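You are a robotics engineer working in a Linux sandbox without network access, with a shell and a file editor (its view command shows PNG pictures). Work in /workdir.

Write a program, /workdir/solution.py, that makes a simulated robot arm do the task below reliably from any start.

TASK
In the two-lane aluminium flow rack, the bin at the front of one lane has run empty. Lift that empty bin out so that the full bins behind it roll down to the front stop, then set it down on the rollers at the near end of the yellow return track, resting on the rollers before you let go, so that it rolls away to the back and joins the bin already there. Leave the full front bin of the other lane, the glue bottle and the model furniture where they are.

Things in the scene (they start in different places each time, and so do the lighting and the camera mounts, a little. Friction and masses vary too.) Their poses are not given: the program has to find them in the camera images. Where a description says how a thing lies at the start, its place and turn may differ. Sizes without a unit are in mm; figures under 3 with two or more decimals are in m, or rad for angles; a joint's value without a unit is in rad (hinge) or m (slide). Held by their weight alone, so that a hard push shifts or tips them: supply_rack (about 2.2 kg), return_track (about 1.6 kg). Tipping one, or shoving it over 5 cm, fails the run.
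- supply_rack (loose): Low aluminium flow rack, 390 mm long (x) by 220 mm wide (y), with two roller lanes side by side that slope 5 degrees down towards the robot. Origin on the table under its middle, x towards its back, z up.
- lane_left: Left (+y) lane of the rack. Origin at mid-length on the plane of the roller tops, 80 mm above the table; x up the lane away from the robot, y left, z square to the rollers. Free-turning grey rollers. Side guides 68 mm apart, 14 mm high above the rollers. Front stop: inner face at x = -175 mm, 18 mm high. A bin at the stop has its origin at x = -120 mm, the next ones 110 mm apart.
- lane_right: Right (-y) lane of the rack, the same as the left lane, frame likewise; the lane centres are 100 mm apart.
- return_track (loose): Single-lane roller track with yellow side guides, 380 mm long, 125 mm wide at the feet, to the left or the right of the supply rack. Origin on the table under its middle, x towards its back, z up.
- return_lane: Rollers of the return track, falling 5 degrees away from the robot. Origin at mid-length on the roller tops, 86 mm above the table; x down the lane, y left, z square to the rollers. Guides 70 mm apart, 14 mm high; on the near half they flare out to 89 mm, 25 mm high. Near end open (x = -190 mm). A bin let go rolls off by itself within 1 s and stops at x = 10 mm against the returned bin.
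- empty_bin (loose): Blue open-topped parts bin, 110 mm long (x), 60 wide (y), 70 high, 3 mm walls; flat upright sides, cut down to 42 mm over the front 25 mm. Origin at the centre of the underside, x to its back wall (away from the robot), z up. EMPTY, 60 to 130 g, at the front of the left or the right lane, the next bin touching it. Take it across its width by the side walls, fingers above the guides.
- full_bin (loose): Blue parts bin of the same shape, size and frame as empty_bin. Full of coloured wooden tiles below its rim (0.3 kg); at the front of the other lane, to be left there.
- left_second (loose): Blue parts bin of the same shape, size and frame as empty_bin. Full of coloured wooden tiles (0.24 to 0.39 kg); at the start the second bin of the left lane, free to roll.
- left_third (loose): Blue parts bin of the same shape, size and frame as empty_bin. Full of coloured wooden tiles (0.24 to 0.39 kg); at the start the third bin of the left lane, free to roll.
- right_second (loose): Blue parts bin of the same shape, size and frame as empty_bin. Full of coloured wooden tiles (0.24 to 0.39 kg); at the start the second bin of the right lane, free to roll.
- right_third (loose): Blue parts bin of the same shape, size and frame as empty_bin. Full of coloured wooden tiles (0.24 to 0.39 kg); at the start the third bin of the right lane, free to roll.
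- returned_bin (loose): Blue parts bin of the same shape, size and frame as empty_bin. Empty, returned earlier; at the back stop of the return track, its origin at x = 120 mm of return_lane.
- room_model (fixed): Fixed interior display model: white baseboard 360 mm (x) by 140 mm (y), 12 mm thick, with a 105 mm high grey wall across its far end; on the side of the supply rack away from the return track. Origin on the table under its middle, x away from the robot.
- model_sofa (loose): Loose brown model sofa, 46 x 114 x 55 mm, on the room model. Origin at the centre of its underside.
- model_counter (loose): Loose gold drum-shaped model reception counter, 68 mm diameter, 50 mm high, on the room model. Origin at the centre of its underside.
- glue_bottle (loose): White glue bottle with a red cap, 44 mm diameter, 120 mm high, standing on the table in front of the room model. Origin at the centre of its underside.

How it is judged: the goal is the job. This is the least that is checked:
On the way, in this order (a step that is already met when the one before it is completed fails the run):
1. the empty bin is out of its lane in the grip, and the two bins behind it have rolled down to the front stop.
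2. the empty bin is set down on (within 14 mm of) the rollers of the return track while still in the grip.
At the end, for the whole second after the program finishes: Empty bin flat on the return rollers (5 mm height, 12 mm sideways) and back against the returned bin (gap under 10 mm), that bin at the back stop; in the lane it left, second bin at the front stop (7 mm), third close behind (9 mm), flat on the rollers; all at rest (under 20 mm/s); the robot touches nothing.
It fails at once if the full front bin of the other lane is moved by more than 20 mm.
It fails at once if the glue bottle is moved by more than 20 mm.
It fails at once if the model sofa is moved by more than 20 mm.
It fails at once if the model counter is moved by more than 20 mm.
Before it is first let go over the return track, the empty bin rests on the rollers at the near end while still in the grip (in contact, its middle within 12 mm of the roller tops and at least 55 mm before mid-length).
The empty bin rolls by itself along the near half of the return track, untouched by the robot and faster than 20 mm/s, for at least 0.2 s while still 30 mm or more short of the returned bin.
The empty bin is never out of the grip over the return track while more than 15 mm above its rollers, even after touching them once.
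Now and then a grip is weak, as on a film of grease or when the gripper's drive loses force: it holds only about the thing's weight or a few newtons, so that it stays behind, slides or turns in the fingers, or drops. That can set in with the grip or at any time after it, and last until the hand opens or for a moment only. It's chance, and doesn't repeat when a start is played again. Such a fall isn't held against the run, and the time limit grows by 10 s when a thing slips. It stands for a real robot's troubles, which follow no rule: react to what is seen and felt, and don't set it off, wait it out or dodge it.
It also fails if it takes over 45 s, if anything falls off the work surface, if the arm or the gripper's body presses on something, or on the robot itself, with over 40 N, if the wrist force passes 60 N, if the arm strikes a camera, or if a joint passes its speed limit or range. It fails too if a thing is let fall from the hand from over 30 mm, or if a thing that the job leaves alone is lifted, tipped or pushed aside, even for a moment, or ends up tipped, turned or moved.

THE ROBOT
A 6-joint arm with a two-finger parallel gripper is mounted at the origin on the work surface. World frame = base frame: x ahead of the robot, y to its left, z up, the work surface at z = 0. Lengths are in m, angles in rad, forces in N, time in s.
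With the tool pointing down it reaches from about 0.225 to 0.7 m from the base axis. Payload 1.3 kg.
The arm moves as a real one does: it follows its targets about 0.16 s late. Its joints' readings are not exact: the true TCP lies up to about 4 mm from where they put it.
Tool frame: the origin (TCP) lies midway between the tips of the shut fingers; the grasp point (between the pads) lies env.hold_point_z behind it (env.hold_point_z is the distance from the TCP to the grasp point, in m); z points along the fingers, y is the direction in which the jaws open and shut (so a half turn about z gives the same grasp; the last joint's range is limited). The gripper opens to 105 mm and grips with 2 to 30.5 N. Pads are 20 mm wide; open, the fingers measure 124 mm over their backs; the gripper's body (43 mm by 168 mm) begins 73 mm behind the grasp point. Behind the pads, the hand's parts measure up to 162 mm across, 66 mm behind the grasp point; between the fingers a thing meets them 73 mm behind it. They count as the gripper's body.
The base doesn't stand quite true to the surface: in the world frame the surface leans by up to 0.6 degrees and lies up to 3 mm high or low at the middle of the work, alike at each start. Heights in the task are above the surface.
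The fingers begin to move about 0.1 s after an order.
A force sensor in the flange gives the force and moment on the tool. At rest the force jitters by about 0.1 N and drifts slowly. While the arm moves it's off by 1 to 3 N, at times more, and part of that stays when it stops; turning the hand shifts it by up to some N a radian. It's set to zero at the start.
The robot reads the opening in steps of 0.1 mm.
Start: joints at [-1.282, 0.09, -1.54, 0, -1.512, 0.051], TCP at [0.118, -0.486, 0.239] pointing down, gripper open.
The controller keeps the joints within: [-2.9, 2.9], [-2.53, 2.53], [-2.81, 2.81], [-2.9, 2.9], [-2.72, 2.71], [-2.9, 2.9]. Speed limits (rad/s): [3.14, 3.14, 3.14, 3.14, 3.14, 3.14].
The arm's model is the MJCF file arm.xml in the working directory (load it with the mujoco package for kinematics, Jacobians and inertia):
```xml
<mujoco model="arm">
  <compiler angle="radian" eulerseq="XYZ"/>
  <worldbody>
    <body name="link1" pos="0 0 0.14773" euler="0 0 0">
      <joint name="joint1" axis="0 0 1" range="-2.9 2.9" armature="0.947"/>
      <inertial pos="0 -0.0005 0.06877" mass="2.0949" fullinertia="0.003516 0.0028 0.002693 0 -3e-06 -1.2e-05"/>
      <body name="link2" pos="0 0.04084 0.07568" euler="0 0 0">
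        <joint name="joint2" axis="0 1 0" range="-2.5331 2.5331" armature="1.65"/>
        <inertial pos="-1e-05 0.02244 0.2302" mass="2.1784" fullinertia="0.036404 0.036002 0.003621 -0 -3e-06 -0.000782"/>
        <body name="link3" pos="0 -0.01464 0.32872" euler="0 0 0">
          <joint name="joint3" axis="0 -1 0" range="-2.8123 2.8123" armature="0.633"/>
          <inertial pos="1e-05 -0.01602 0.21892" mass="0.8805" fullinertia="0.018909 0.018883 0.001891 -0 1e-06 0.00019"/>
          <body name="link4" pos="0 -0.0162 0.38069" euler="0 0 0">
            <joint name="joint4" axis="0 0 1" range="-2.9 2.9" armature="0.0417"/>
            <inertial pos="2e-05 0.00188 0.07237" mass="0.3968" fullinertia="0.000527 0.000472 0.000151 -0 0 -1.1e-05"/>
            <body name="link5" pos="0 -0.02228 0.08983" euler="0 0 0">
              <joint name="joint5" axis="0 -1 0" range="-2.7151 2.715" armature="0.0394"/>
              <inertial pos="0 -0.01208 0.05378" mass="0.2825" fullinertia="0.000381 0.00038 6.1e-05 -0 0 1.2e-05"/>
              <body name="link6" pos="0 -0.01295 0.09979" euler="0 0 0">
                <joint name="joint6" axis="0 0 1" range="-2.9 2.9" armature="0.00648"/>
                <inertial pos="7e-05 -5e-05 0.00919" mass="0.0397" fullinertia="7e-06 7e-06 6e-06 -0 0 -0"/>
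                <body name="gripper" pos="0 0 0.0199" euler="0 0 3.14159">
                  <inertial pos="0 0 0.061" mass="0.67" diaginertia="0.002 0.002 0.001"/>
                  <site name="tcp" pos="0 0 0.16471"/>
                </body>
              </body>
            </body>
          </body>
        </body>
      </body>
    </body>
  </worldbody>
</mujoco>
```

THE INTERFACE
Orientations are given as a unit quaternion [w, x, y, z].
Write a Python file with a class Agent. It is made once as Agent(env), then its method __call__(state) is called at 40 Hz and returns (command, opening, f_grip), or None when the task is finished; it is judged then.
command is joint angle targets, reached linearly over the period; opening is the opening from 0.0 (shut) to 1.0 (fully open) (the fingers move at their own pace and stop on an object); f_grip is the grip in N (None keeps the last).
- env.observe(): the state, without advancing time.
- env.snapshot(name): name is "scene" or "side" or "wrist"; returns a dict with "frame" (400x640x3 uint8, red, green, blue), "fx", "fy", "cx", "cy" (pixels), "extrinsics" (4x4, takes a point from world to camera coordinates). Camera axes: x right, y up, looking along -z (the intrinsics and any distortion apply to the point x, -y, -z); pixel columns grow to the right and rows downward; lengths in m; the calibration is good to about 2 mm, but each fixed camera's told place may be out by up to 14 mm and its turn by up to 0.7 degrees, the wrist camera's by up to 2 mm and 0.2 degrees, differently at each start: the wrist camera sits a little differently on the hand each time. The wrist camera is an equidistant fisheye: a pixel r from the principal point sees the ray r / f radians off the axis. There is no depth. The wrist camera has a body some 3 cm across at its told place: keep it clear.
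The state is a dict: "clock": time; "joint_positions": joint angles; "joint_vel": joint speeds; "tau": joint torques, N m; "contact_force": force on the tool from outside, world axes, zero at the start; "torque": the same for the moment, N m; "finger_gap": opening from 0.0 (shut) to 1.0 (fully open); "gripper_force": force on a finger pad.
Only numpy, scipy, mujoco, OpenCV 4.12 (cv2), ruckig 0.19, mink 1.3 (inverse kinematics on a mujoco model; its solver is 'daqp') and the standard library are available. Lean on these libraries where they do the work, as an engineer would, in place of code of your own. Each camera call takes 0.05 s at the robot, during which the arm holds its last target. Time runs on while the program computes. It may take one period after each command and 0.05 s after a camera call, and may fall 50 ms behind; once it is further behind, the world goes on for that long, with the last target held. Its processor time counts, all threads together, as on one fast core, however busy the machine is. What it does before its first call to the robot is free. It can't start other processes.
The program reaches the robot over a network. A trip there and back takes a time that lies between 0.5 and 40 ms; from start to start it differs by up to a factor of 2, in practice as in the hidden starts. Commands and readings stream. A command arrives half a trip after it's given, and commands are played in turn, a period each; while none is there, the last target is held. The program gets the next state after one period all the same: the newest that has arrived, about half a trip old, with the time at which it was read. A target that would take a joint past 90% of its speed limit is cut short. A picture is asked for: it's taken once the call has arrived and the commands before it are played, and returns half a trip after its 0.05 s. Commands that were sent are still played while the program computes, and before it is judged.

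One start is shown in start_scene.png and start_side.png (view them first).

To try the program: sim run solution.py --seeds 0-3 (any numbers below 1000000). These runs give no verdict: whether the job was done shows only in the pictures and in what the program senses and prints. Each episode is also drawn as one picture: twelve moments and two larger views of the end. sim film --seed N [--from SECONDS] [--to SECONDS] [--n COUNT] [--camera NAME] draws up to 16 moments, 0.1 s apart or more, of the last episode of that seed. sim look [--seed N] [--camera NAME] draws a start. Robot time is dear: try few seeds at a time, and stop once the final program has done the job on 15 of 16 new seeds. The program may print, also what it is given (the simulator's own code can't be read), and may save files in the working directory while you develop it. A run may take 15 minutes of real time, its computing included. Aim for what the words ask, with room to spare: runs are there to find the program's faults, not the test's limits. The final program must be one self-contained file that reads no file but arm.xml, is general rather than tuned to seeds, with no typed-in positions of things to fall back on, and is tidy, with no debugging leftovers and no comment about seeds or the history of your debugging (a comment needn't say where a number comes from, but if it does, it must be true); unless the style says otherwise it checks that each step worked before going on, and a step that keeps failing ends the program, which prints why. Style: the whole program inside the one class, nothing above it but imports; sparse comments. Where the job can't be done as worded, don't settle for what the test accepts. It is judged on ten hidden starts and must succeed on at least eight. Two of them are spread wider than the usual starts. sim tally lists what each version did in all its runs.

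View /workdir/start_scene.png

View /workdir/start_side.png

```bash
cd /workdir; ls -la; cat arm.xml; sim --help; sim run --help; sim look --help; sim film --help; nproc; python -V
```

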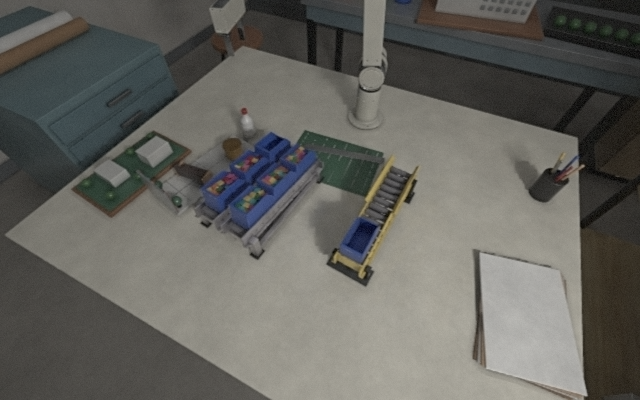

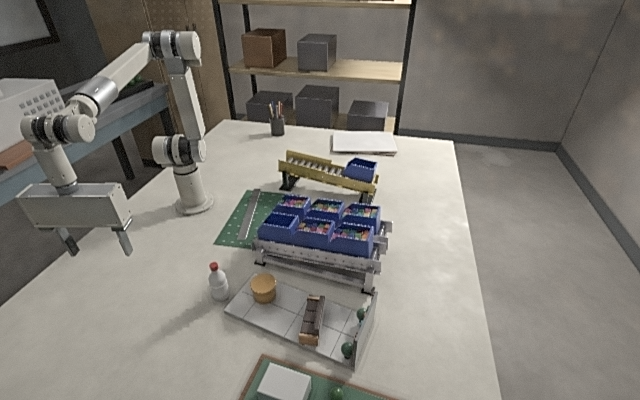

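```text
total 716
drwxr-xr-x  3 agent agent   4096 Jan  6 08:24 .
drwxr-xr-x 23 root  root    4096 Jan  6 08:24 ..
-rw-r--r--  1 agent agent   2062 Jan  1  1970 arm.xml
drwxr-xr-x  2 agent agent   4096 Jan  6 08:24 pics
-rw-r--r--  1 agent agent 346695 Jan  1  1970 start_scene.png
-rw-r--r--  1 agent agent 366668 Jan  1  1970 start_side.png
<mujoco model="arm">
  <compiler angle="radian" eulerseq="XYZ"/>
  <worldbody>
    <body name="link1" pos="0 0 0.14773" euler="0 0 0">
      <joint name="joint1" axis="0 0 1" range="-2.9 2.9" armature="0.947"/>
      <inertial pos="0 -0.0005 0.06877" mass="2.0949" fullinertia="0.003516 0.0028 0.002693 0 -3e-06 -1.2e-05"/>
      <body name="link2" pos="0 0.04084 0.07568" euler="0 0 0">
        <joint name="joint2" axis="0 1 0" range="-2.5331 2.5331" armature="1.65"/>
        <inertial pos="-1e-05 0.02244 0.2302" mass="2.1784" fullinertia="0.036404 0.036002 0.003621 -0 -3e-06 -0.000782"/>
        <body name="link3" pos="0 -0.01464 0.32872" euler="0 0 0">
          <joint name="joint3" axis="0 -1 0" range="-2.8123 2.8123" armature="0.633"/>
          <inertial pos="1e-05 -0.01602 0.21892" mass="0.8805" fullinertia="0.018909 0.018883 0.001891 -0 1e-06 0.00019"/>
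          <body name="link4" pos="0 -0.0162 0.38069" euler="0 0 0">
            <joint name="joint4" axis="0 0 1" range="-2.9 2.9" armature="0.0417"/>
            <inertial pos="2e-05 0.00188 0.07237" mass="0.3968" fullinertia="0.000527 0.000472 0.000151 -0 0 -1.1e-05"/>
            <body name="link5" pos="0 -0.02228 0.08983" euler="0 0 0">
              <joint name="joint5" axis="0 -1 0" range="-2.7151 2.715" armature="0.0394"/>
              <inertial pos="0 -0.01208 0.05378" mass="0.2825" fullinertia="0.000381 0.00038 6.1e-05 -0 0 1.2e-05"/>
              <body name="link6" pos="0 -0.01295 0.09979" euler="0 0 0">
                <joint name="joint6" axis="0 0 1" range="-2.9 2.9" armature="0.00648"/>
                <inertial pos="7e-05 -5e-05 0.00919" mass="0.0397" fullinertia="7e-06 7e-06 6e-06 -0 0 -0"/>
                <body name="gripper" pos="0 0 0.0199" euler="0 0 3.14159">
                  <inertial pos="0 0 0.061" mass="0.67" diaginertia="0.002 0.002 0.001"/>
                  <site name="tcp" pos="0 0 0.16471"/>
                </body>
              </body>
            </body>
          </body>
        </body>
      </body>
    </body>
  </worldbody>
</mujoco>usage: sim [-h] {run,look,film,tally} ...

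positional arguments:
  {run,look,film,tally}

options:
  -h, --help            show this help message and exit
usage: sim run [-h] [--seeds SEEDS] [--film] program

positional arguments:
  program

options:
  -h, --help     show this help message and exit
  --seeds SEEDS
  --film
usage: sim look [-h] [--seed SEED] [--camera CAMERA]

options:
  -h, --help       show this help message and exit
  --seed SEED
  --camera CAMERA
usage: sim film [-h] [--seed SEED] [--from START] [--to STOP] [--n N]
                [--camera CAMERA]

options:
  -h, --help       show this help message and exit
  --seed SEED
  --from START
  --to STOP
  --n N
  --camera CAMERA
4
Python 3.13.15
```

```bash
cd /workdir; for s in 0 1 2 3; do sim look --seed $s; done; sim look --seed 0 --camera wrist; ls -la pics; sim tally
```

```text
picture: /workdir/pics/look_1.png
picture: /workdir/pics/look_2.png
picture: /workdir/pics/look_3.png
picture: /workdir/pics/look_4.png
picture: /workdir/pics/look_5.png
total 1728
drwxr-xr-x 2 agent agent   4096 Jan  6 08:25 .
drwxr-xr-x 3 agent agent   4096 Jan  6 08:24 ..
-rw-r--r-- 1 agent agent 348786 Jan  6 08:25 look_1.png
-rw-r--r-- 1 agent agent 346991 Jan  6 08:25 look_2.png
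-rw-r--r-- 1 agent agent 354108 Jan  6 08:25 look_3.png
-rw-r--r-- 1 agent agent 350793 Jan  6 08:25 look_4.png
-rw-r--r-- 1 agent agent 348676 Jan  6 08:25 look_5.png
no runs yet
```

```bash
cd /workdir; python -c "
import cv2,numpy as np
im=[cv2.imread(f'pics/look_{i}.png') for i in range(1,6)]
print([i.shape for i in im])
im.append(im[0]*0)
cv2.imwrite('m.png',np.vstack([np.hstack(im[i:i+2]) for i in (0,2,4)]))"
```

View /workdir/m.png

```text
[(400, 640, 3), (400, 640, 3), (400, 640, 3), (400, 640, 3), (400, 640, 3)]
```

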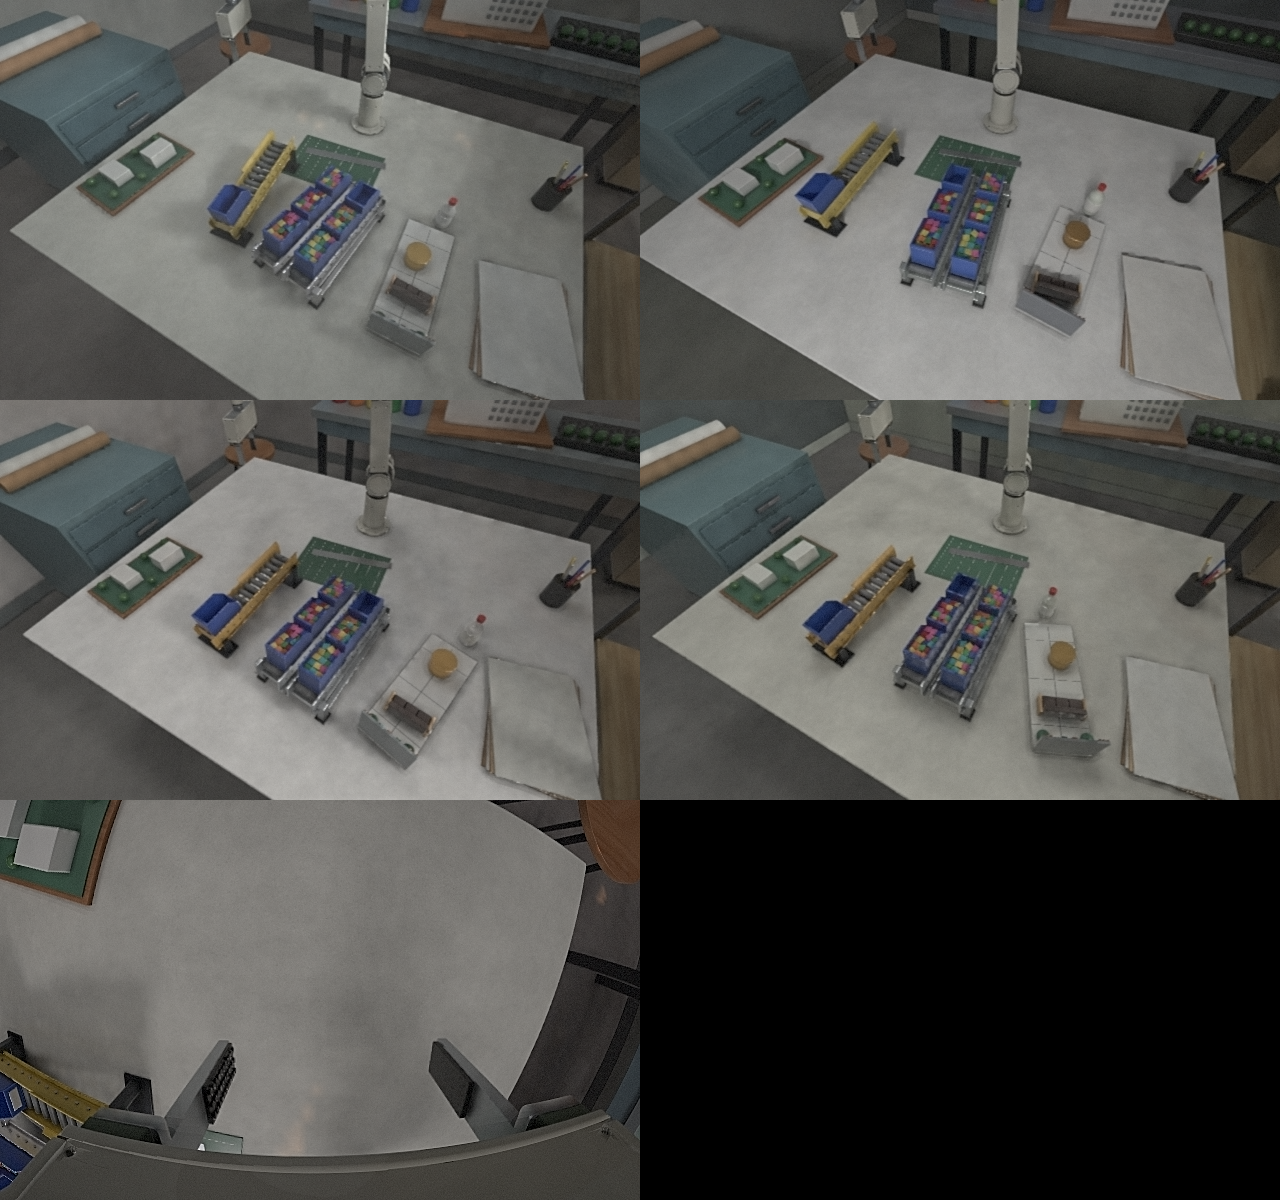

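```bash
cd /workdir; mkdir -p d; cat > probe.py <<'E'
import numpy as np, mujoco, pickle, time
class Agent:
    def __init__(s, env):
        s.env=env
        print([a for a in dir(env) if not a.startswith('_')], env.hold_point_z)
        s.m=mujoco.MjModel.from_xml_path('arm.xml'); s.d=mujoco.MjData(s.m)
        s.g=s.run(); s.log=[]
    def fk(s,q):
        s.d.qpos[:]=q; mujoco.mj_kinematics(s.m,s.d); mujoco.mj_comPos(s.m,s.d)
        T=np.eye(4); T[:3,:3]=s.d.site_xmat[0].reshape(3,3); T[:3,3]=s.d.site_xpos[0]; return T
    def ik(s,p,R,q):
        from scipy.spatial.transform import Rotation as Ro
        q=q.copy()
        for i in range(100):
            T=s.fk(q); e=np.r_[p-T[:3,3],Ro.from_matrix(R@T[:3,:3].T).as_rotvec()]
            J=np.zeros((6,6)); mujoco.mj_jacSite(s.m,s.d,J[:3],J[3:],0)
            dq=J.T@np.linalg.solve(J@J.T+1e-4*np.eye(6),e); q+=dq*min(1,.3/np.abs(dq).max())
        return q
    def snap(s,n):
        r=s.env.snapshot(n); st=s.env.observe(); r['q']=st['joint_positions']; r['name']=n; r['T']=s.fk(r['q']); s.log.append(r); return r
    def run(s):
        np.set_printoptions(precision=4,suppress=True)
        print(s.st)
        q=np.array(s.st['joint_positions'])
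        for n in('scene','side','wrist'):
            r=s.snap(n); print(n,{k:v for k,v in r.items() if k!='frame'}); print(np.linalg.inv(r['extrinsics']))
        print(np.linalg.inv(r['T'])@np.linalg.inv(r['extrinsics']))
        R0=r['T'][:3,:3]
        sg=np.sign(-R0[1,0])
        R=np.array([[sg,0,0],[0,-sg,0],[0,0,-1.]])
        for p in([.33,-.25,.28],[.33,0,.28],[.33,.25,.28]):
            q1=s.ik(np.array(p),R,q); print(q1)
            for u in np.linspace(0,1,70):
                yield q+(q1-q)*(u*u*(3-2*u)),1.,None
            q=q1
            for i in range(20): yield q,1.,None
            r=s.snap('wrist'); print(s.st['joint_positions']-q, s.st['contact_force']);print(np.linalg.inv(r['T'])@np.linalg.inv(r['extrinsics']))
        pickle.dump(s.log,open('d/p%d.pkl'%int(time.time()*10),'wb'))
    def __call__(s,st):
        s.st=st
        return next(s.g,None)
E
sim run probe.py --seeds 0; ls d
```

```text
seed 0: ran (8.4 s)
  peaks (forces smoothed over 0.04 s; joint_speed as a share of its limit): {'wrist_N': 0.44, 'joint_speed': 0.19}
  printed:
    ['Unreachable', 'hold_point_z', 'observe', 'snapshot'] 0.0115
    {'clock': 0.0, 'joint_positions': array([-1.2825,  0.0909, -1.5419,  0.0001, -1.5115,  0.0505]), 'joint_vel': array([ 0.002 , -0.0013, -0.0034, -0.0018, -0.0032, -0.    ]), 'tau': array([  0.0167, -11.7648,   8.2314,  -0.3628,  -0.0209,   0.0102]), 'contact_force': array([0., 0., 0.]), 'torque': array([-0.0001, -0.0007,  0.0004]), 'gripper_force': 0.0, 'finger_gap': 1.00009518370455}
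    scene {'fx': 308.332146537787, 'fy': 308.332146537787, 'cx': 318.0530364438, 'cy': 194.35581577619996, 'extrinsics': array([[-0.4629,  0.8863,  0.0088,  0.1928],
           [-0.6936, -0.3684,  0.6191,  0.2758],
           [ 0.552 ,  0.2805,  0.7853, -1.2617],
           [ 0.    ,  0.    ,  0.    ,  1.    ]]), 'q': array([-1.2825,  0.0909, -1.5419,  0.0001, -1.5115,  0.0505]), 'name': 'scene', 'T': array([[ 0.2356, -0.9719, -0.0007,  0.1176],
           [-0.9719, -0.2356,  0.0027, -0.4853],
           [-0.0027,  0.    , -1.    ,  0.2372],
           [ 0.    ,  0.    ,  0.    ,  1.    ]])}
    [[-0.4629 -0.6936  0.552   0.9769]
     [ 0.8863 -0.3684  0.2805  0.2847]
     [ 0.0088  0.6191  0.7853  0.8183]
     [ 0.      0.      0.      1.    ]]
    side {'fx': 338.6803092002699, 'fy': 338.6803092002699, 'cx': 321.5755504704638, 'cy': 201.05256208120468, 'extrinsics': array([[ 0.9652,  0.2615,  0.0049, -0.4565],
           [-0.1556,  0.5591,  0.8144,  0.0061],
           [ 0.2102, -0.7868,  0.5803, -1.2761],
           [ 0.    ,  0.    ,  0.    ,  1.    ]]), 'q': array([-1.2825,  0.0909, -1.5419,  0.0001, -1.5115,  0.0505]), 'name': 'side', 'T': array([[ 0.2356, -0.9719, -0.0007,  0.1176],
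           [-0.9719, -0.2356,  0.0027, -0.4853],
           [-0.0027,  0.    , -1.    ,  0.2372],
           [ 0.    ,  0.    ,  0.    ,  1.    ]])}
    [[ 0.9652 -0.1556  0.2102  0.7098]
     [ 0.2615  0.5591 -0.7868 -0.8881]
     [ 0.0049  0.8144  0.5803  0.7378]
     [ 0.      0.      0.      1.    ]]
    wrist {'fx': 309.70691628693146, 'fy': 309.70691628693146, 'cx': 312.05049752269235, 'cy': 197.65565959256904, 'extrinsics': array([[-0.9721, -0.2346, -0.0006,  0.0125],
           [ 0.2253, -0.933 , -0.2807, -0.4435],
           [ 0.0652, -0.273 ,  0.9598, -0.5282],
           [ 0.    ,  0.    ,  0.    ,  1.    ]]), 'q': array([-1.2825,  0.0909, -1.5419,  0.0001, -1.5115,  0.0505]), 'name': 'wrist', 'T': array([[ 0.2356, -0.9719, -0.0007,  0.1176],
           [-0.9719, -0.2356,  0.0026, -0.4853],
           [-0.0027,  0.    , -1.    ,  0.2372],
           [ 0.    ,  0.    ,  0.    ,  1.    ]])}
    [[-0.9721  0.2253  0.0652  0.1465]
     [-0.2346 -0.933  -0.273  -0.555 ]
     [-0.0006 -0.2807  0.9598  0.3825]
     [ 0.      0.      0.      1.    ]]
    [[-0.001   0.9606  0.2781  0.0742]
     [ 1.      0.0008  0.0009 -0.0117]
     [ 0.0007  0.2781 -0.9606 -0.1455]
     [ 0.      0.      0.      1.    ]]
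    [-0.5874 -0.1742 -1.7083 -0.     -1.6075 -0.5874]
    [-0.0006  0.0002  0.0001  0.0001  0.     -0.    ] [-11.6938  -5.2403  -1.2216]
    [[-0.0011  0.9606  0.2781  0.0742]
     [ 1.      0.0009  0.001  -0.0116]
     [ 0.0007  0.2781 -0.9606 -0.1454]
     [ 0.      0.      0.      1.    ]]
    [ 0.0765 -0.4382 -1.9168  0.     -1.663   0.0765]
    [-0.0005  0.0002  0.0001  0.0001  0.     -0.    ] [-11.1986  -5.9905  -0.5761]
    [[-0.0011  0.9606  0.2781  0.0742]
     [ 1.      0.0008  0.0009 -0.0116]
     [ 0.0007  0.2781 -0.9606 -0.1455]
     [ 0.      0.      0.      1.    ]]
    [ 0.7093 -0.1742 -1.7083  0.     -1.6075  0.7093]
    [-0.0005 -0.0002 -0.0002 -0.0001 -0.0001  0.    ] [-11.5186  -5.0332  -0.6686]
    [[-0.0011  0.9606  0.2781  0.0742]
     [ 1.      0.0008  0.0009 -0.0116]
     [ 0.0007  0.2781 -0.9606 -0.1454]
     [ 0.      0.      0.      1.    ]]
seed 0 drawn, picture: /workdir/pics/film_1_0.png
1 run
p17992239552.pkl
```

```bash
cd /workdir; python -c "
import cv2,numpy as np,pickle,glob
L=pickle.load(open(sorted(glob.glob('d/p*.pkl'))[-1],'rb'))
im=[cv2.resize(l['frame'][...,::-1],None,fx=2,fy=2,interpolation=cv2.INTER_CUBIC) for l in L[3:5]]
cv2.imwrite('m.png',np.vstack(im))"
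```

View /workdir/m.png

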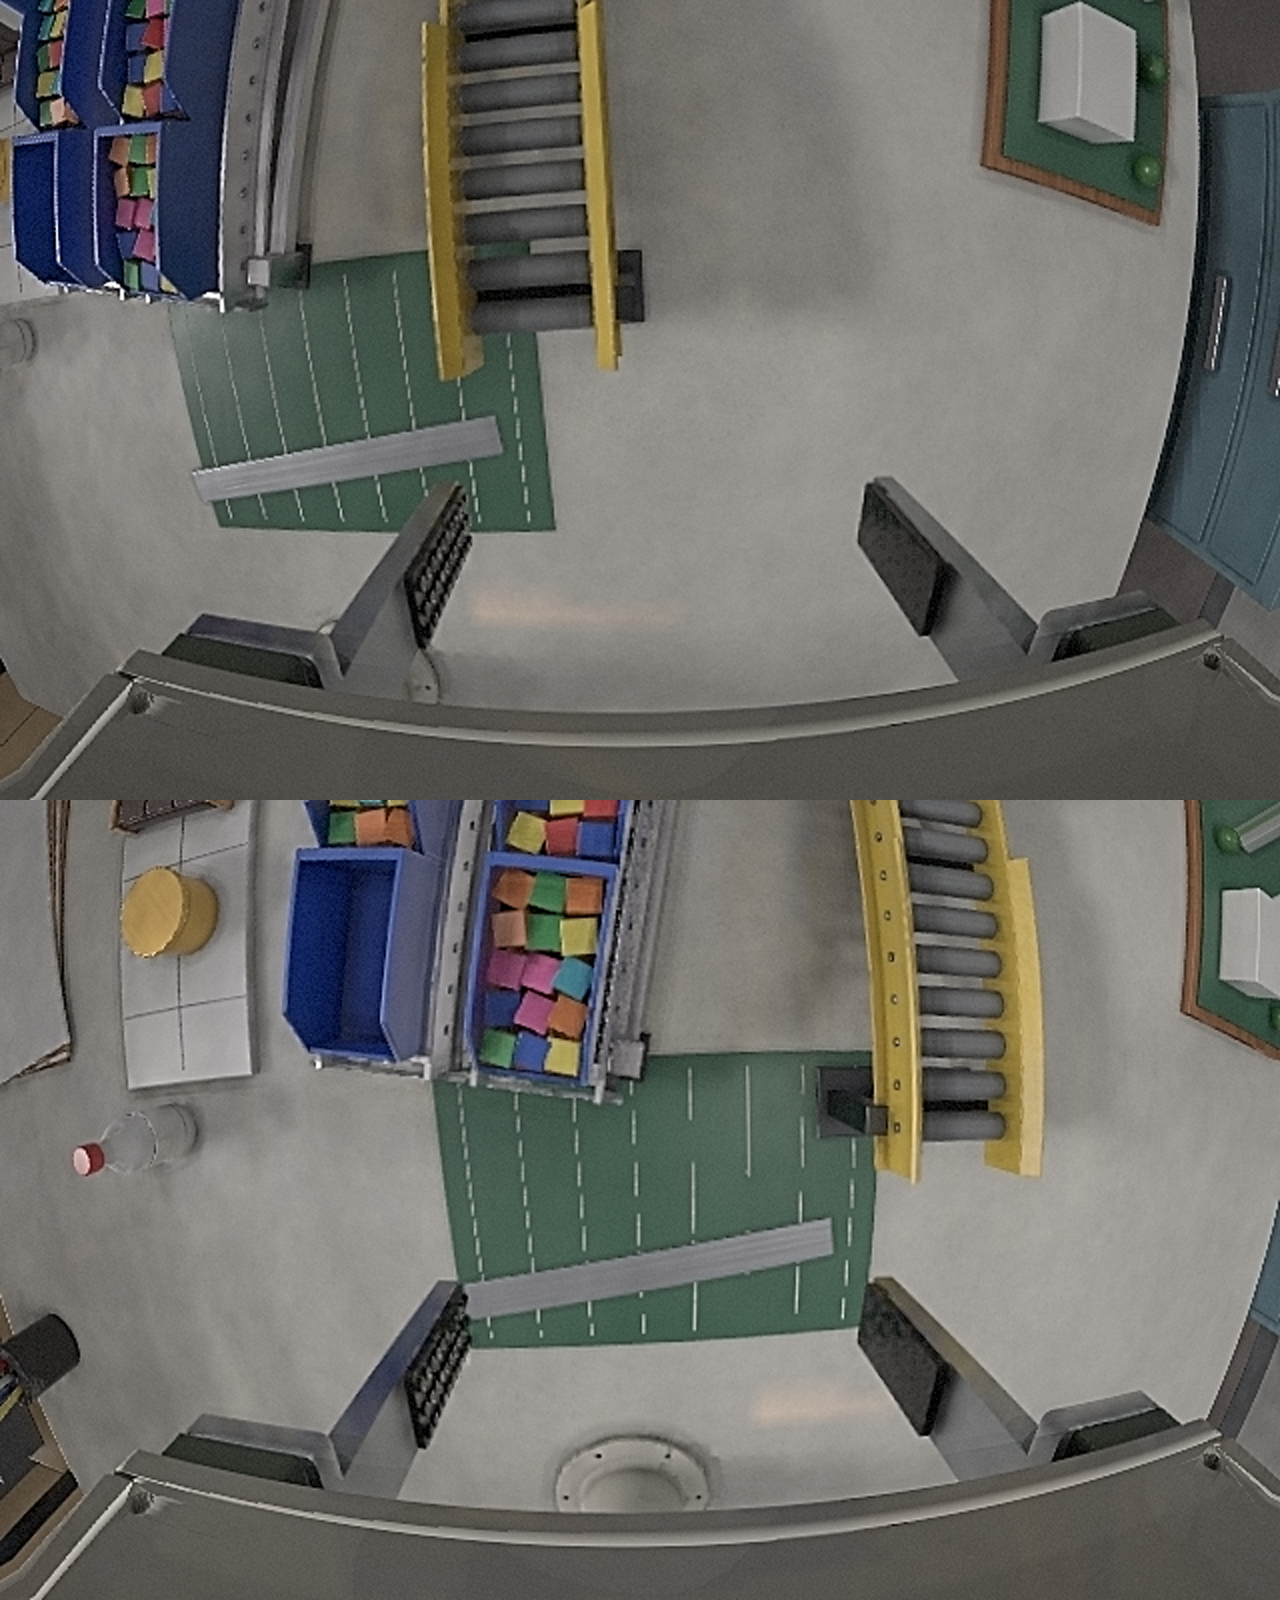

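```bash
cd /workdir; cat > t1.py <<'E'
import cv2,numpy as np,pickle,glob
L=pickle.load(open(sorted(glob.glob('d/p*.pkl'))[-1],'rb'))
ims=[L[4]['frame'],L[1]['frame']]+[cv2.imread(f)[...,::-1] for f in ['pics/look_2.png','pics/look_3.png','start_scene.png']]
rows=[]
for im in ims:
    f=cv2.GaussianBlur(im.astype(np.float32),(0,0),.7); r,g,b=f.transpose(2,0,1)
    s=f.max(2)+12
    blue=(b-np.maximum(r,g))/s; yel=np.minimum(np.minimum(r,g)-b,2*(np.minimum(r,g)-b)-1.2*abs(r-g))/s
    o=np.dstack([np.clip(blue/.4,0,1),np.clip(yel/.4,0,1),np.clip(yel/.4,0,1)])*255
    rows.append(np.hstack([im[...,::-1],o.astype(np.uint8)]))
cv2.imwrite('m.png',np.vstack(rows))
E
python t1.py; MUJOCO_GL=osmesa python -c "
import mujoco
m=mujoco.MjModel.from_xml_path('arm.xml'); r=mujoco.Renderer(m); print('ok')" 2>&1 | tail -1; python -c "import mujoco,scipy;print(mujoco.__version__,scipy.__version__)"
```

View /workdir/m.png

```text
AttributeError: 'NoneType' object has no attribute 'glGetError'
3.10.0 1.16.1
```

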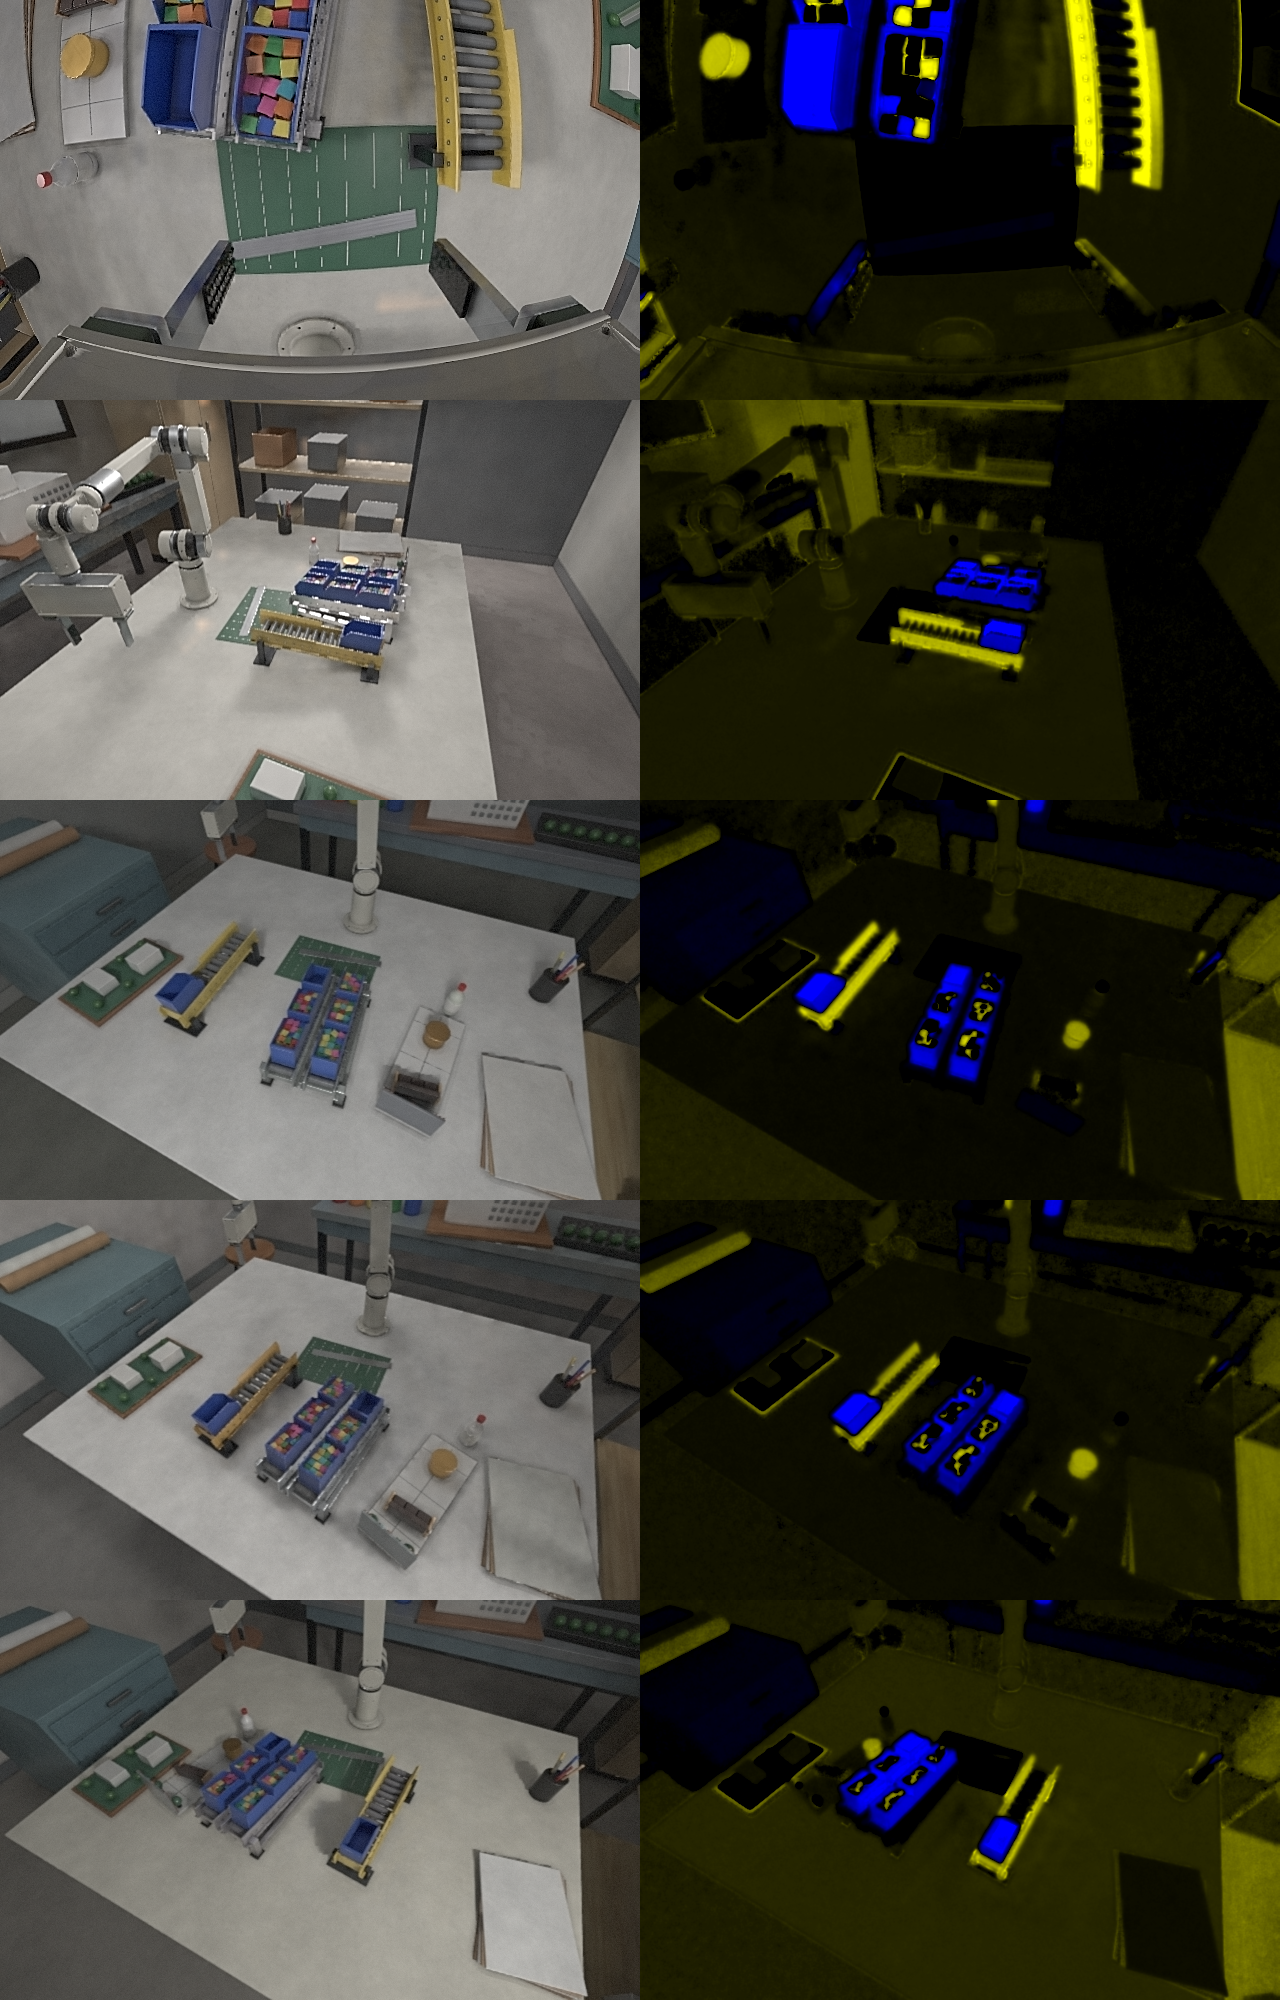

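```bash
cd /workdir; cat > probe2.py <<'E'
exec(open('probe.py').read().replace('class Agent','class Base'))
import cv2
from scipy.spatial.transform import Rotation as Ro
def coarse(r):
    f=cv2.GaussianBlur(r['frame'].astype(np.float32),(0,0),.7); R,G,B=f.transpose(2,0,1); s=f.max(2)+12
    blue=((B-np.maximum(R,G))/s>.2).astype(np.float32); m=np.minimum(R,G)-B
    yel=(np.minimum(m,2*m-1.2*abs(R-G))/s>.22).astype(np.float32)
    out=[]
    for mask,z,size in((blue,.115,(35,67)),(yel,.085,(21,77))):
        best=(0,)
        u,v=np.meshgrid(np.arange(-.7,.7,.005),np.arange(-.5,.5,.005))
        for a in np.radians(np.arange(-48,49,3)):
            P=np.stack([.5+v*np.cos(a)-u*np.sin(a),v*np.sin(a)+u*np.cos(a),0*u+z],-1)
            c=P@r['extrinsics'][:3,:3].T+r['extrinsics'][:3,3]
            t=cv2.remap(mask,(r['cx']+r['fx']*c[...,0]/-c[...,2]).astype('f'),(r['cy']+r['fy']*c[...,1]/c[...,2]).astype('f'),1)
            t*=(P[...,0]>.1)&(P[...,0]<.9)&(abs(P[...,1])<.6)
            t=cv2.GaussianBlur(cv2.blur(t,size),(0,0),2); i=np.unravel_index(t.argmax(),t.shape)
            if t[i]>best[0]: best=(t[i],P[i][0],P[i][1],a)
        out.append(best)
    return out
class Agent(Base):
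    def run(s):
        np.set_printoptions(precision=4,suppress=True)
        q=np.array(s.st['joint_positions'])
        r=s.snap('scene'); s.snap('side'); rack,tr=coarse(r); print(np.array([rack,tr]))
        for o,x,y,z in((tr,-.12,0,.26),(tr,-.12,0,.18),(tr,-.12,.1,.2),(tr,-.12,-.1,.2),(tr,.03,0,.26),(rack,-.13,0,.26),(rack,-.13,.05,.21),(rack,-.13,-.05,.21)):
            Rz=Ro.from_euler('z',o[3]).as_matrix()
            q1=s.ik(np.array([o[1],o[2],0])+Rz@[x,y,z],Rz@np.diag([1,-1,-1.]),q)
            for u in np.linspace(0,1,int(25+abs(q1-q).max()*25)):
                yield q+(q1-q)*(u*u*(3-2*u)),1.,None
            q=q1
            for i in range(16): yield q,1.,None
            r=s.snap('wrist'); print(s.st['contact_force'])
        pickle.dump(s.log,open('d/q%d.pkl'%int(time.time()*10),'wb'))
E
sim run probe2.py --seeds 1; python -c "
import cv2,numpy as np,pickle,glob
L=pickle.load(open(sorted(glob.glob('d/q*.pkl'))[-1],'rb'))
im=[l['frame'][...,::-1] for l in L[2:]]
cv2.imwrite('m.png',np.vstack([np.hstack(im[i:i+2]) for i in (0,2,4,6)]))"
```

View /workdir/m.png

```text
seed 1: ran (12.0 s, 0.12 s of it while the program computed)
  peaks (forces smoothed over 0.04 s; joint_speed as a share of its limit): {'wrist_N': 1.18, 'joint_speed': 0.34}
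  printed:
    ['Unreachable', 'hold_point_z', 'observe', 'snapshot'] 0.0115
    [[ 0.3152  0.5639  0.0759  0.1571]
     [ 0.4104  0.5355 -0.288   0.1571]]
    [1.9457 9.2596 0.093 ]
    [ 1.2763  9.5679 -0.1646]
    [ 1.7934  9.1464 -0.2934]
    [1.7347 9.1749 0.7123]
    [2.0131 9.2596 0.2141]
    [1.7595 9.3122 0.6456]
    [1.7485 9.5189 0.2451]
    [ 2.1309  9.5937 -0.3081]
seed 1 drawn, picture: /workdir/pics/film_2_1.png
1 run
```

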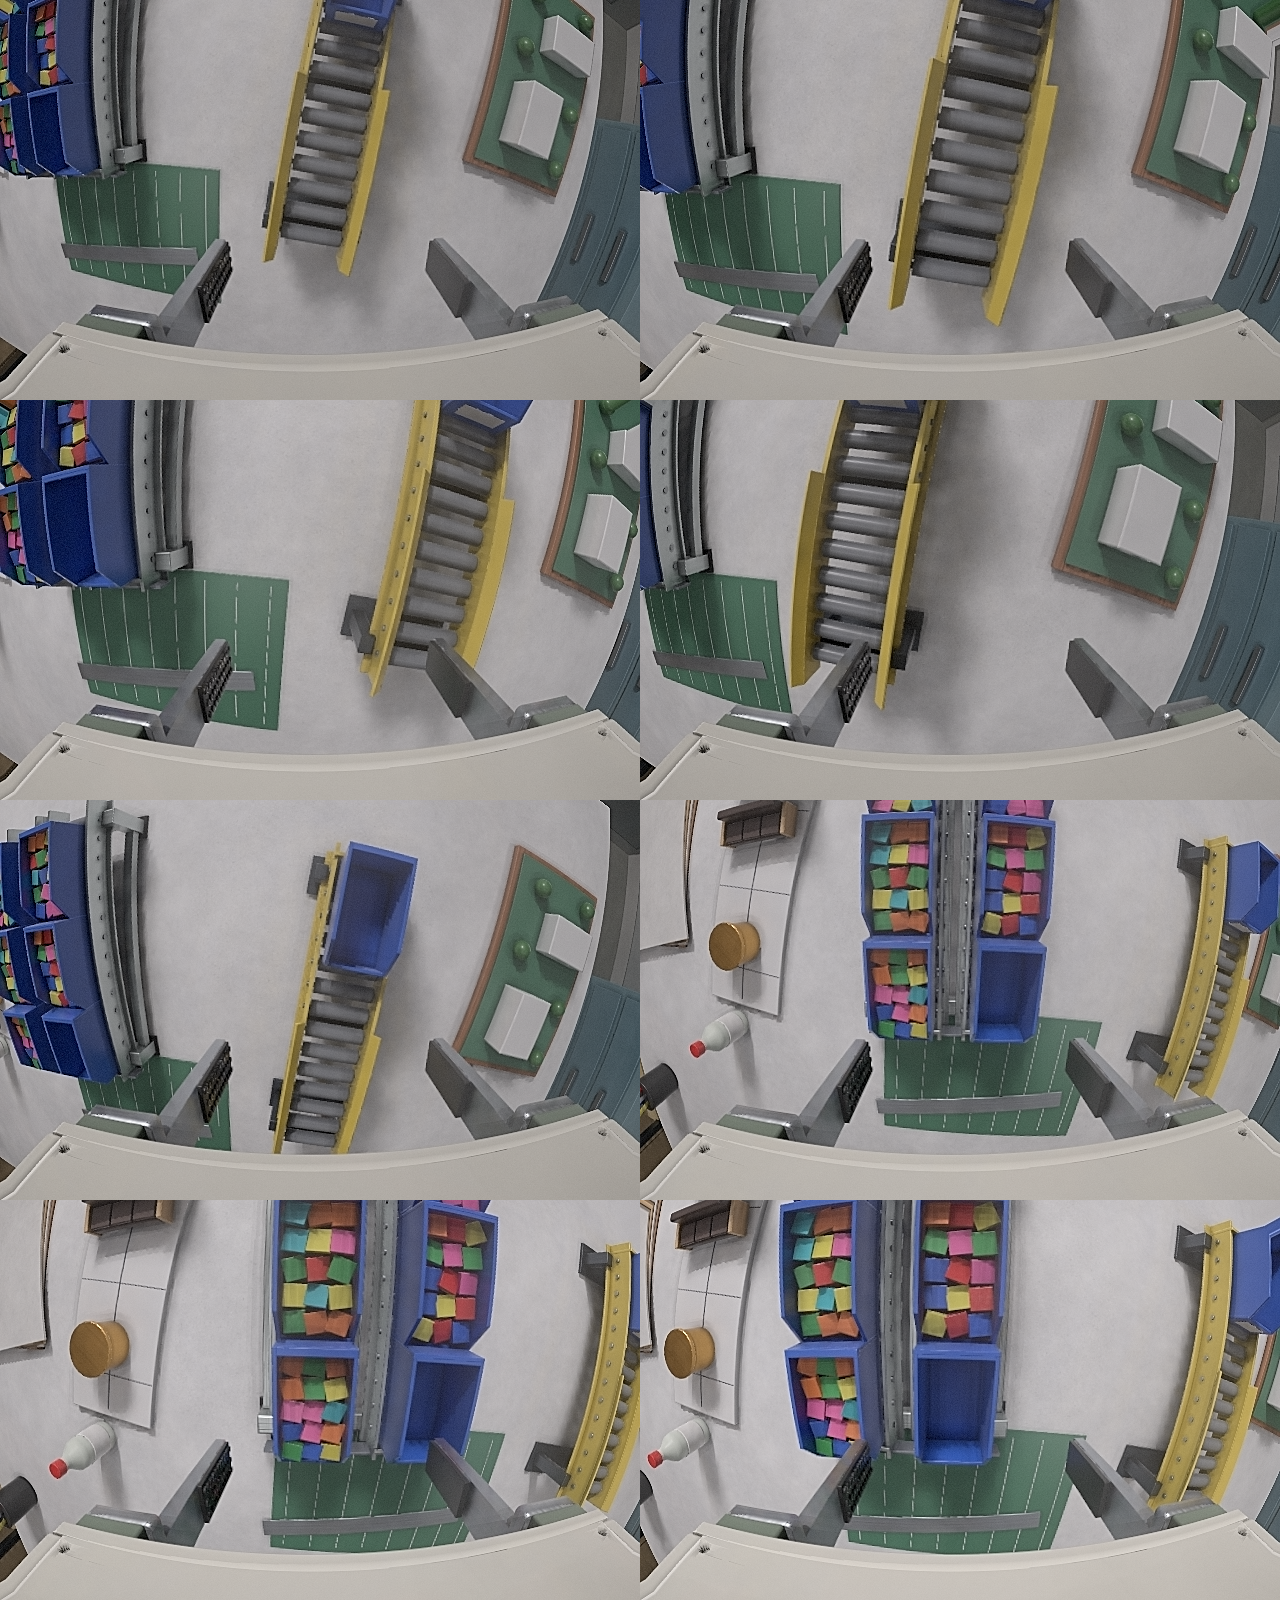

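```bash
cd /workdir; python -c "
import cv2,numpy as np,pickle,glob
L=pickle.load(open(sorted(glob.glob('d/q*.pkl'))[-1],'rb'))
im=[l['frame'][...,::-1] for l in L[2:]]
z=lambda i,x,y,w=200,h=330,k=3:cv2.resize(im[i][y:y+h,x:x+w],None,fx=k,fy=k,interpolation=cv2.INTER_CUBIC)
cv2.imwrite('m.png',np.hstack([z(1,230,0),z(2,330,0),z(3,130,0)]))
cv2.imwrite('m2.png',np.hstack([z(7,250,120,140,170,5),z(4,290,30,140,170,5)]))"
```

View /workdir/m.png

View /workdir/m2.png

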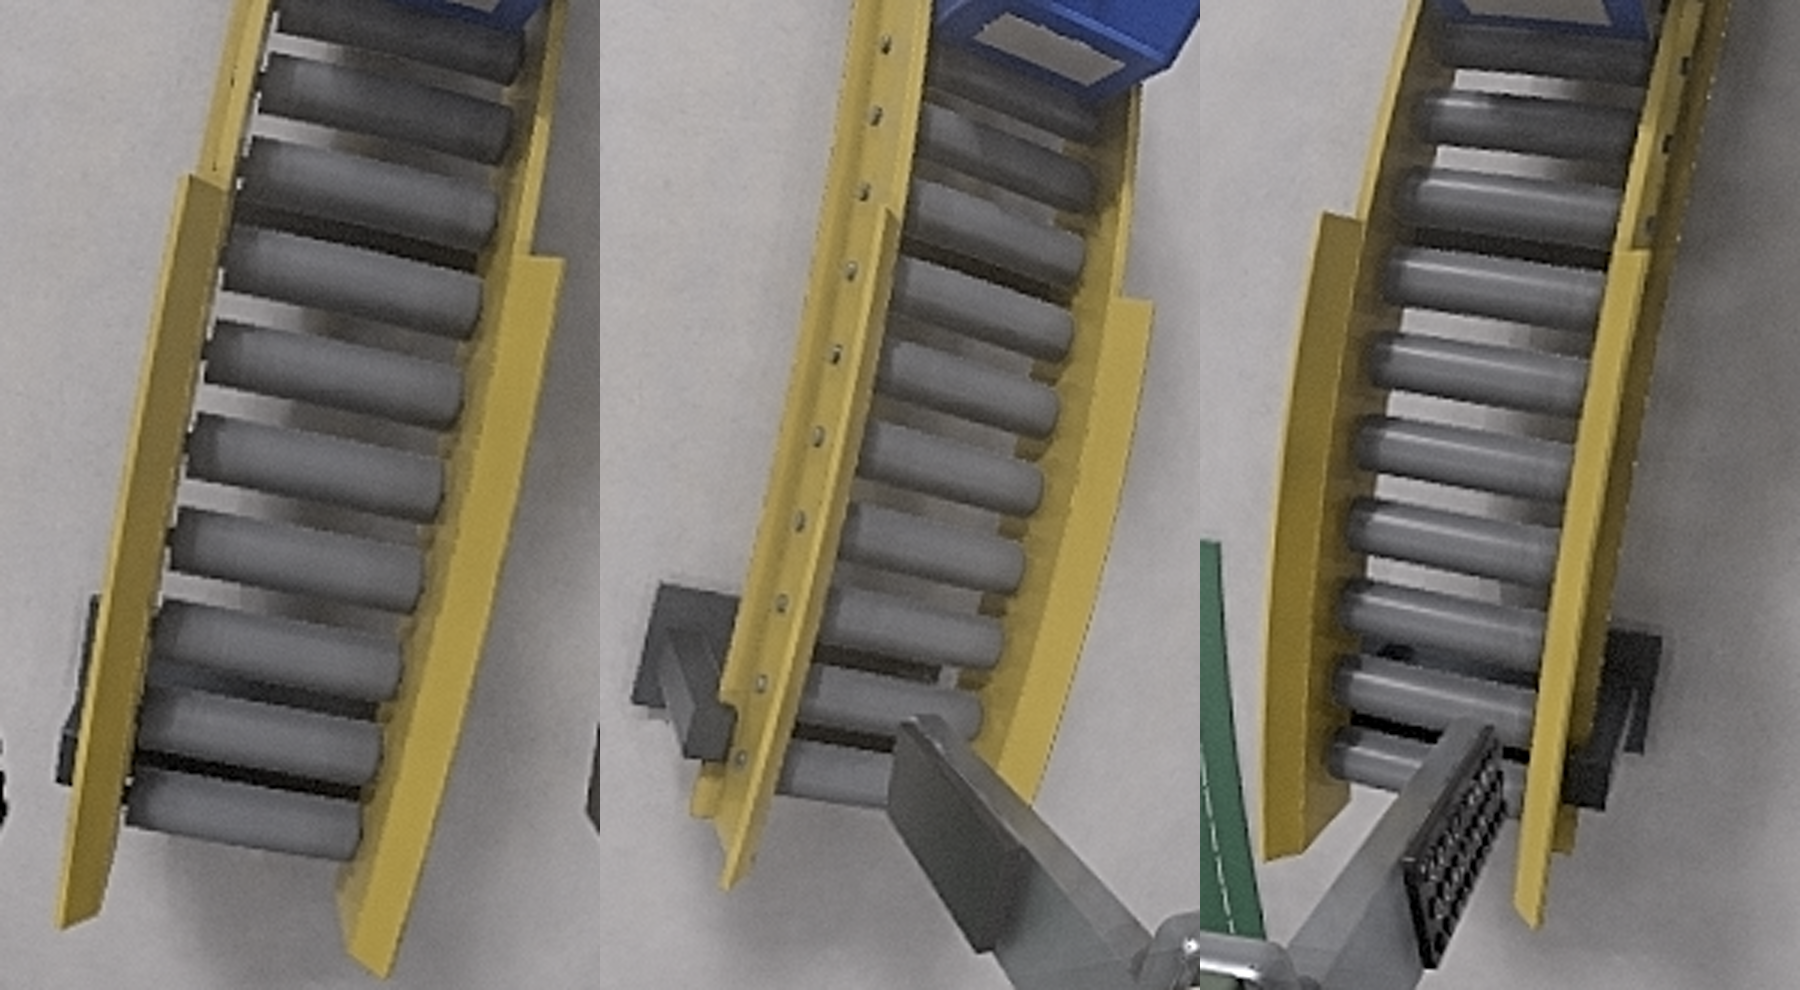

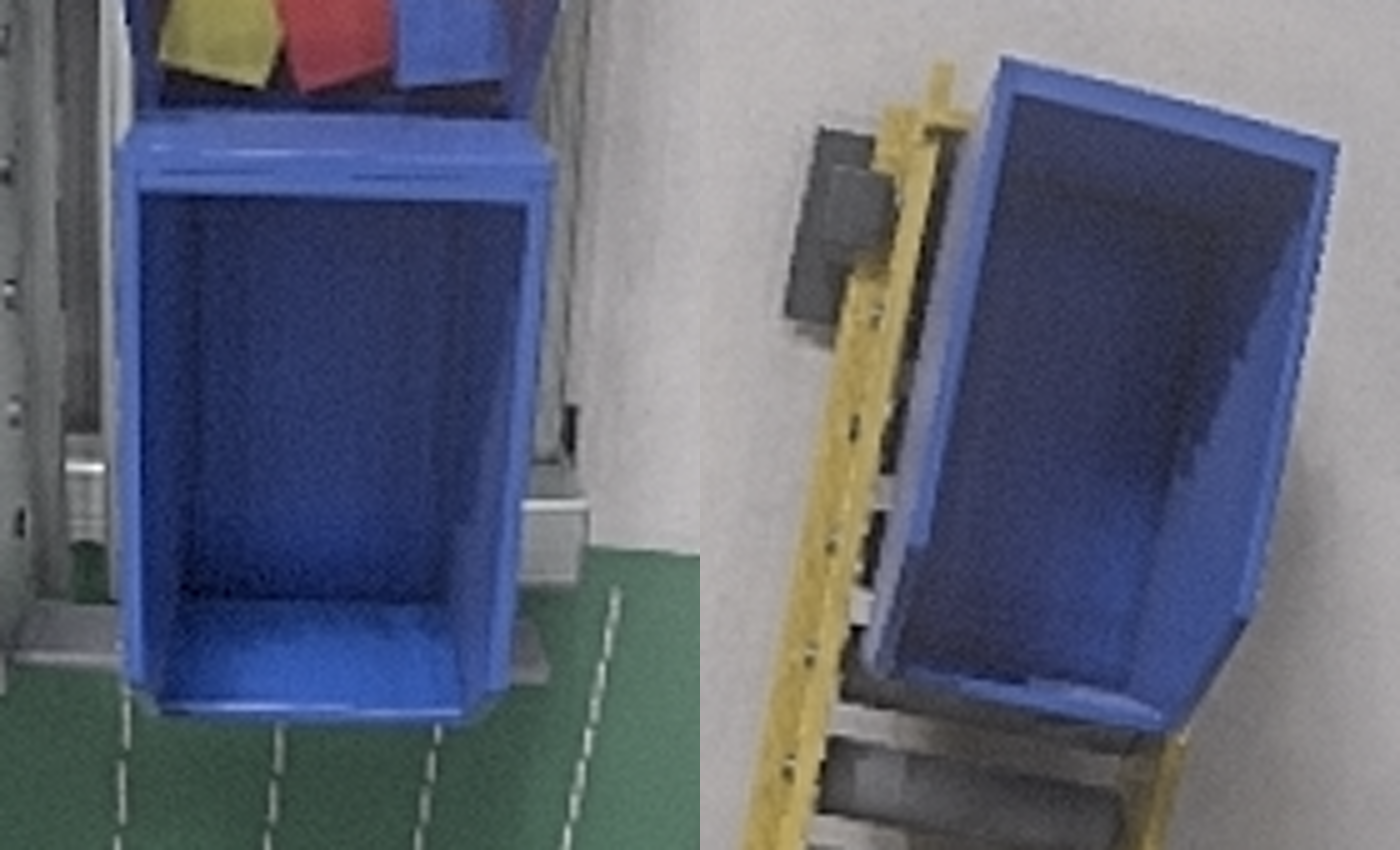

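```bash
cd /workdir; cat > t2.py <<'E'
import cv2,numpy as np,pickle,glob
np.set_printoptions(precision=4,suppress=True)
L=pickle.load(open(sorted(glob.glob('d/q*.pkl'))[-1],'rb'))[2:]
off={1:(230,0),2:(330,600),3:(130,1200)}
def ray(i,X,Y):
    r=L[i];u=off[i][0]+(X-off[i][1]+.5)/3-.5;v=(Y+.5)/3-.5
    a=np.array([(u-r['cx'])/r['fx'],-(v-r['cy'])/r['fy']]);t=np.linalg.norm(a)
    T=np.linalg.inv(r['extrinsics']);return T[:3,3],T[:3,:3]@np.r_[a/t*np.sin(t),-np.cos(t)]
def tri(o):
    A=0;b=0;R=[ray(*k) for k in o]
    for c,d in R: M=np.eye(3)-np.outer(d,d);A=A+M;b=b+M@c
    p=np.linalg.solve(A,b);print(p,[round(np.linalg.norm(np.cross(p-c,d))*1e3,2) for c,d in R]);return p
lf=tri([(1,178,176),(2,882,205),(3,1323,212)]);rf=tri([(1,566,259),(2,1155,301),(3,1647,252)])
ln=tri([(1,58,928),(2,724,888),(3,1264,861)]);rn=tri([(1,388,978),(3,1538,930)])
ex=lf+rf-ln-rn;ex/=np.linalg.norm(ex);ey=lf-rf+ln-rn;ey-=ex*(ey@ex);ey/=np.linalg.norm(ey);R=np.c_[ex,ey,np.cross(ex,ey)]
o=(ln+rn)/2-R@[-.19,0,.025];print(o,R,np.degrees(np.arcsin(ex[2])))
for p in(lf,rf,ln,rn):print(R.T@(p-o))
for ob in([(1,222,190),(3,1358,220)],[(1,100,914),(3,1303,853)],[(1,528,254),(2,1115,297)],[(1,335,895),(1,335,895),(1,335,895)][:0] or [(1,347,952),(3,1514,905)],[(2,693,815),(1,110,860)][:0] or [(3,1350,800),(1,113,865)]):print(R.T@(tri(ob)-o))
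E
python t2.py
```

```text
[ 0.5228 -0.2637  0.1115] [np.float64(1.24), np.float64(0.87), np.float64(1.09)]
[ 0.52   -0.3539  0.1128] [np.float64(0.36), np.float64(0.42), np.float64(0.53)]
[ 0.3331 -0.2575  0.1272] [np.float64(0.2), np.float64(0.4), np.float64(0.54)]
[ 0.3318 -0.3469  0.1291] [np.float64(0.15), np.float64(0.15)]
[ 0.5195 -0.3092  0.0872] [[ 0.9958  0.0332  0.0849]
 [-0.0347  0.9993  0.0163]
 [-0.0843 -0.0192  0.9963]] -4.835757741715985
[-0.0004  0.0451  0.0252]
[-0.0001 -0.0451  0.0248]
[-0.1908  0.0447  0.0248]
[-0.1892 -0.0447  0.0252]
[ 0.5219 -0.2725  0.1054] [np.float64(0.55), np.float64(0.55)]
[-0.0004  0.0364  0.0189]
[ 0.3336 -0.2675  0.1183] [np.float64(0.26), np.float64(0.26)]
[-0.1892  0.0349  0.0159]
[ 0.5204 -0.3493  0.0972] [np.float64(0.79), np.float64(0.79)]
[ 0.0014 -0.0403  0.0094]
[ 0.33   -0.337   0.1166] [np.float64(0.1), np.float64(0.1)]
[-0.1903 -0.0347  0.0127]
[ 0.328  -0.2672  0.0788] [np.float64(3.44), np.float64(3.44)]
[-0.1915  0.0358 -0.0239]
```

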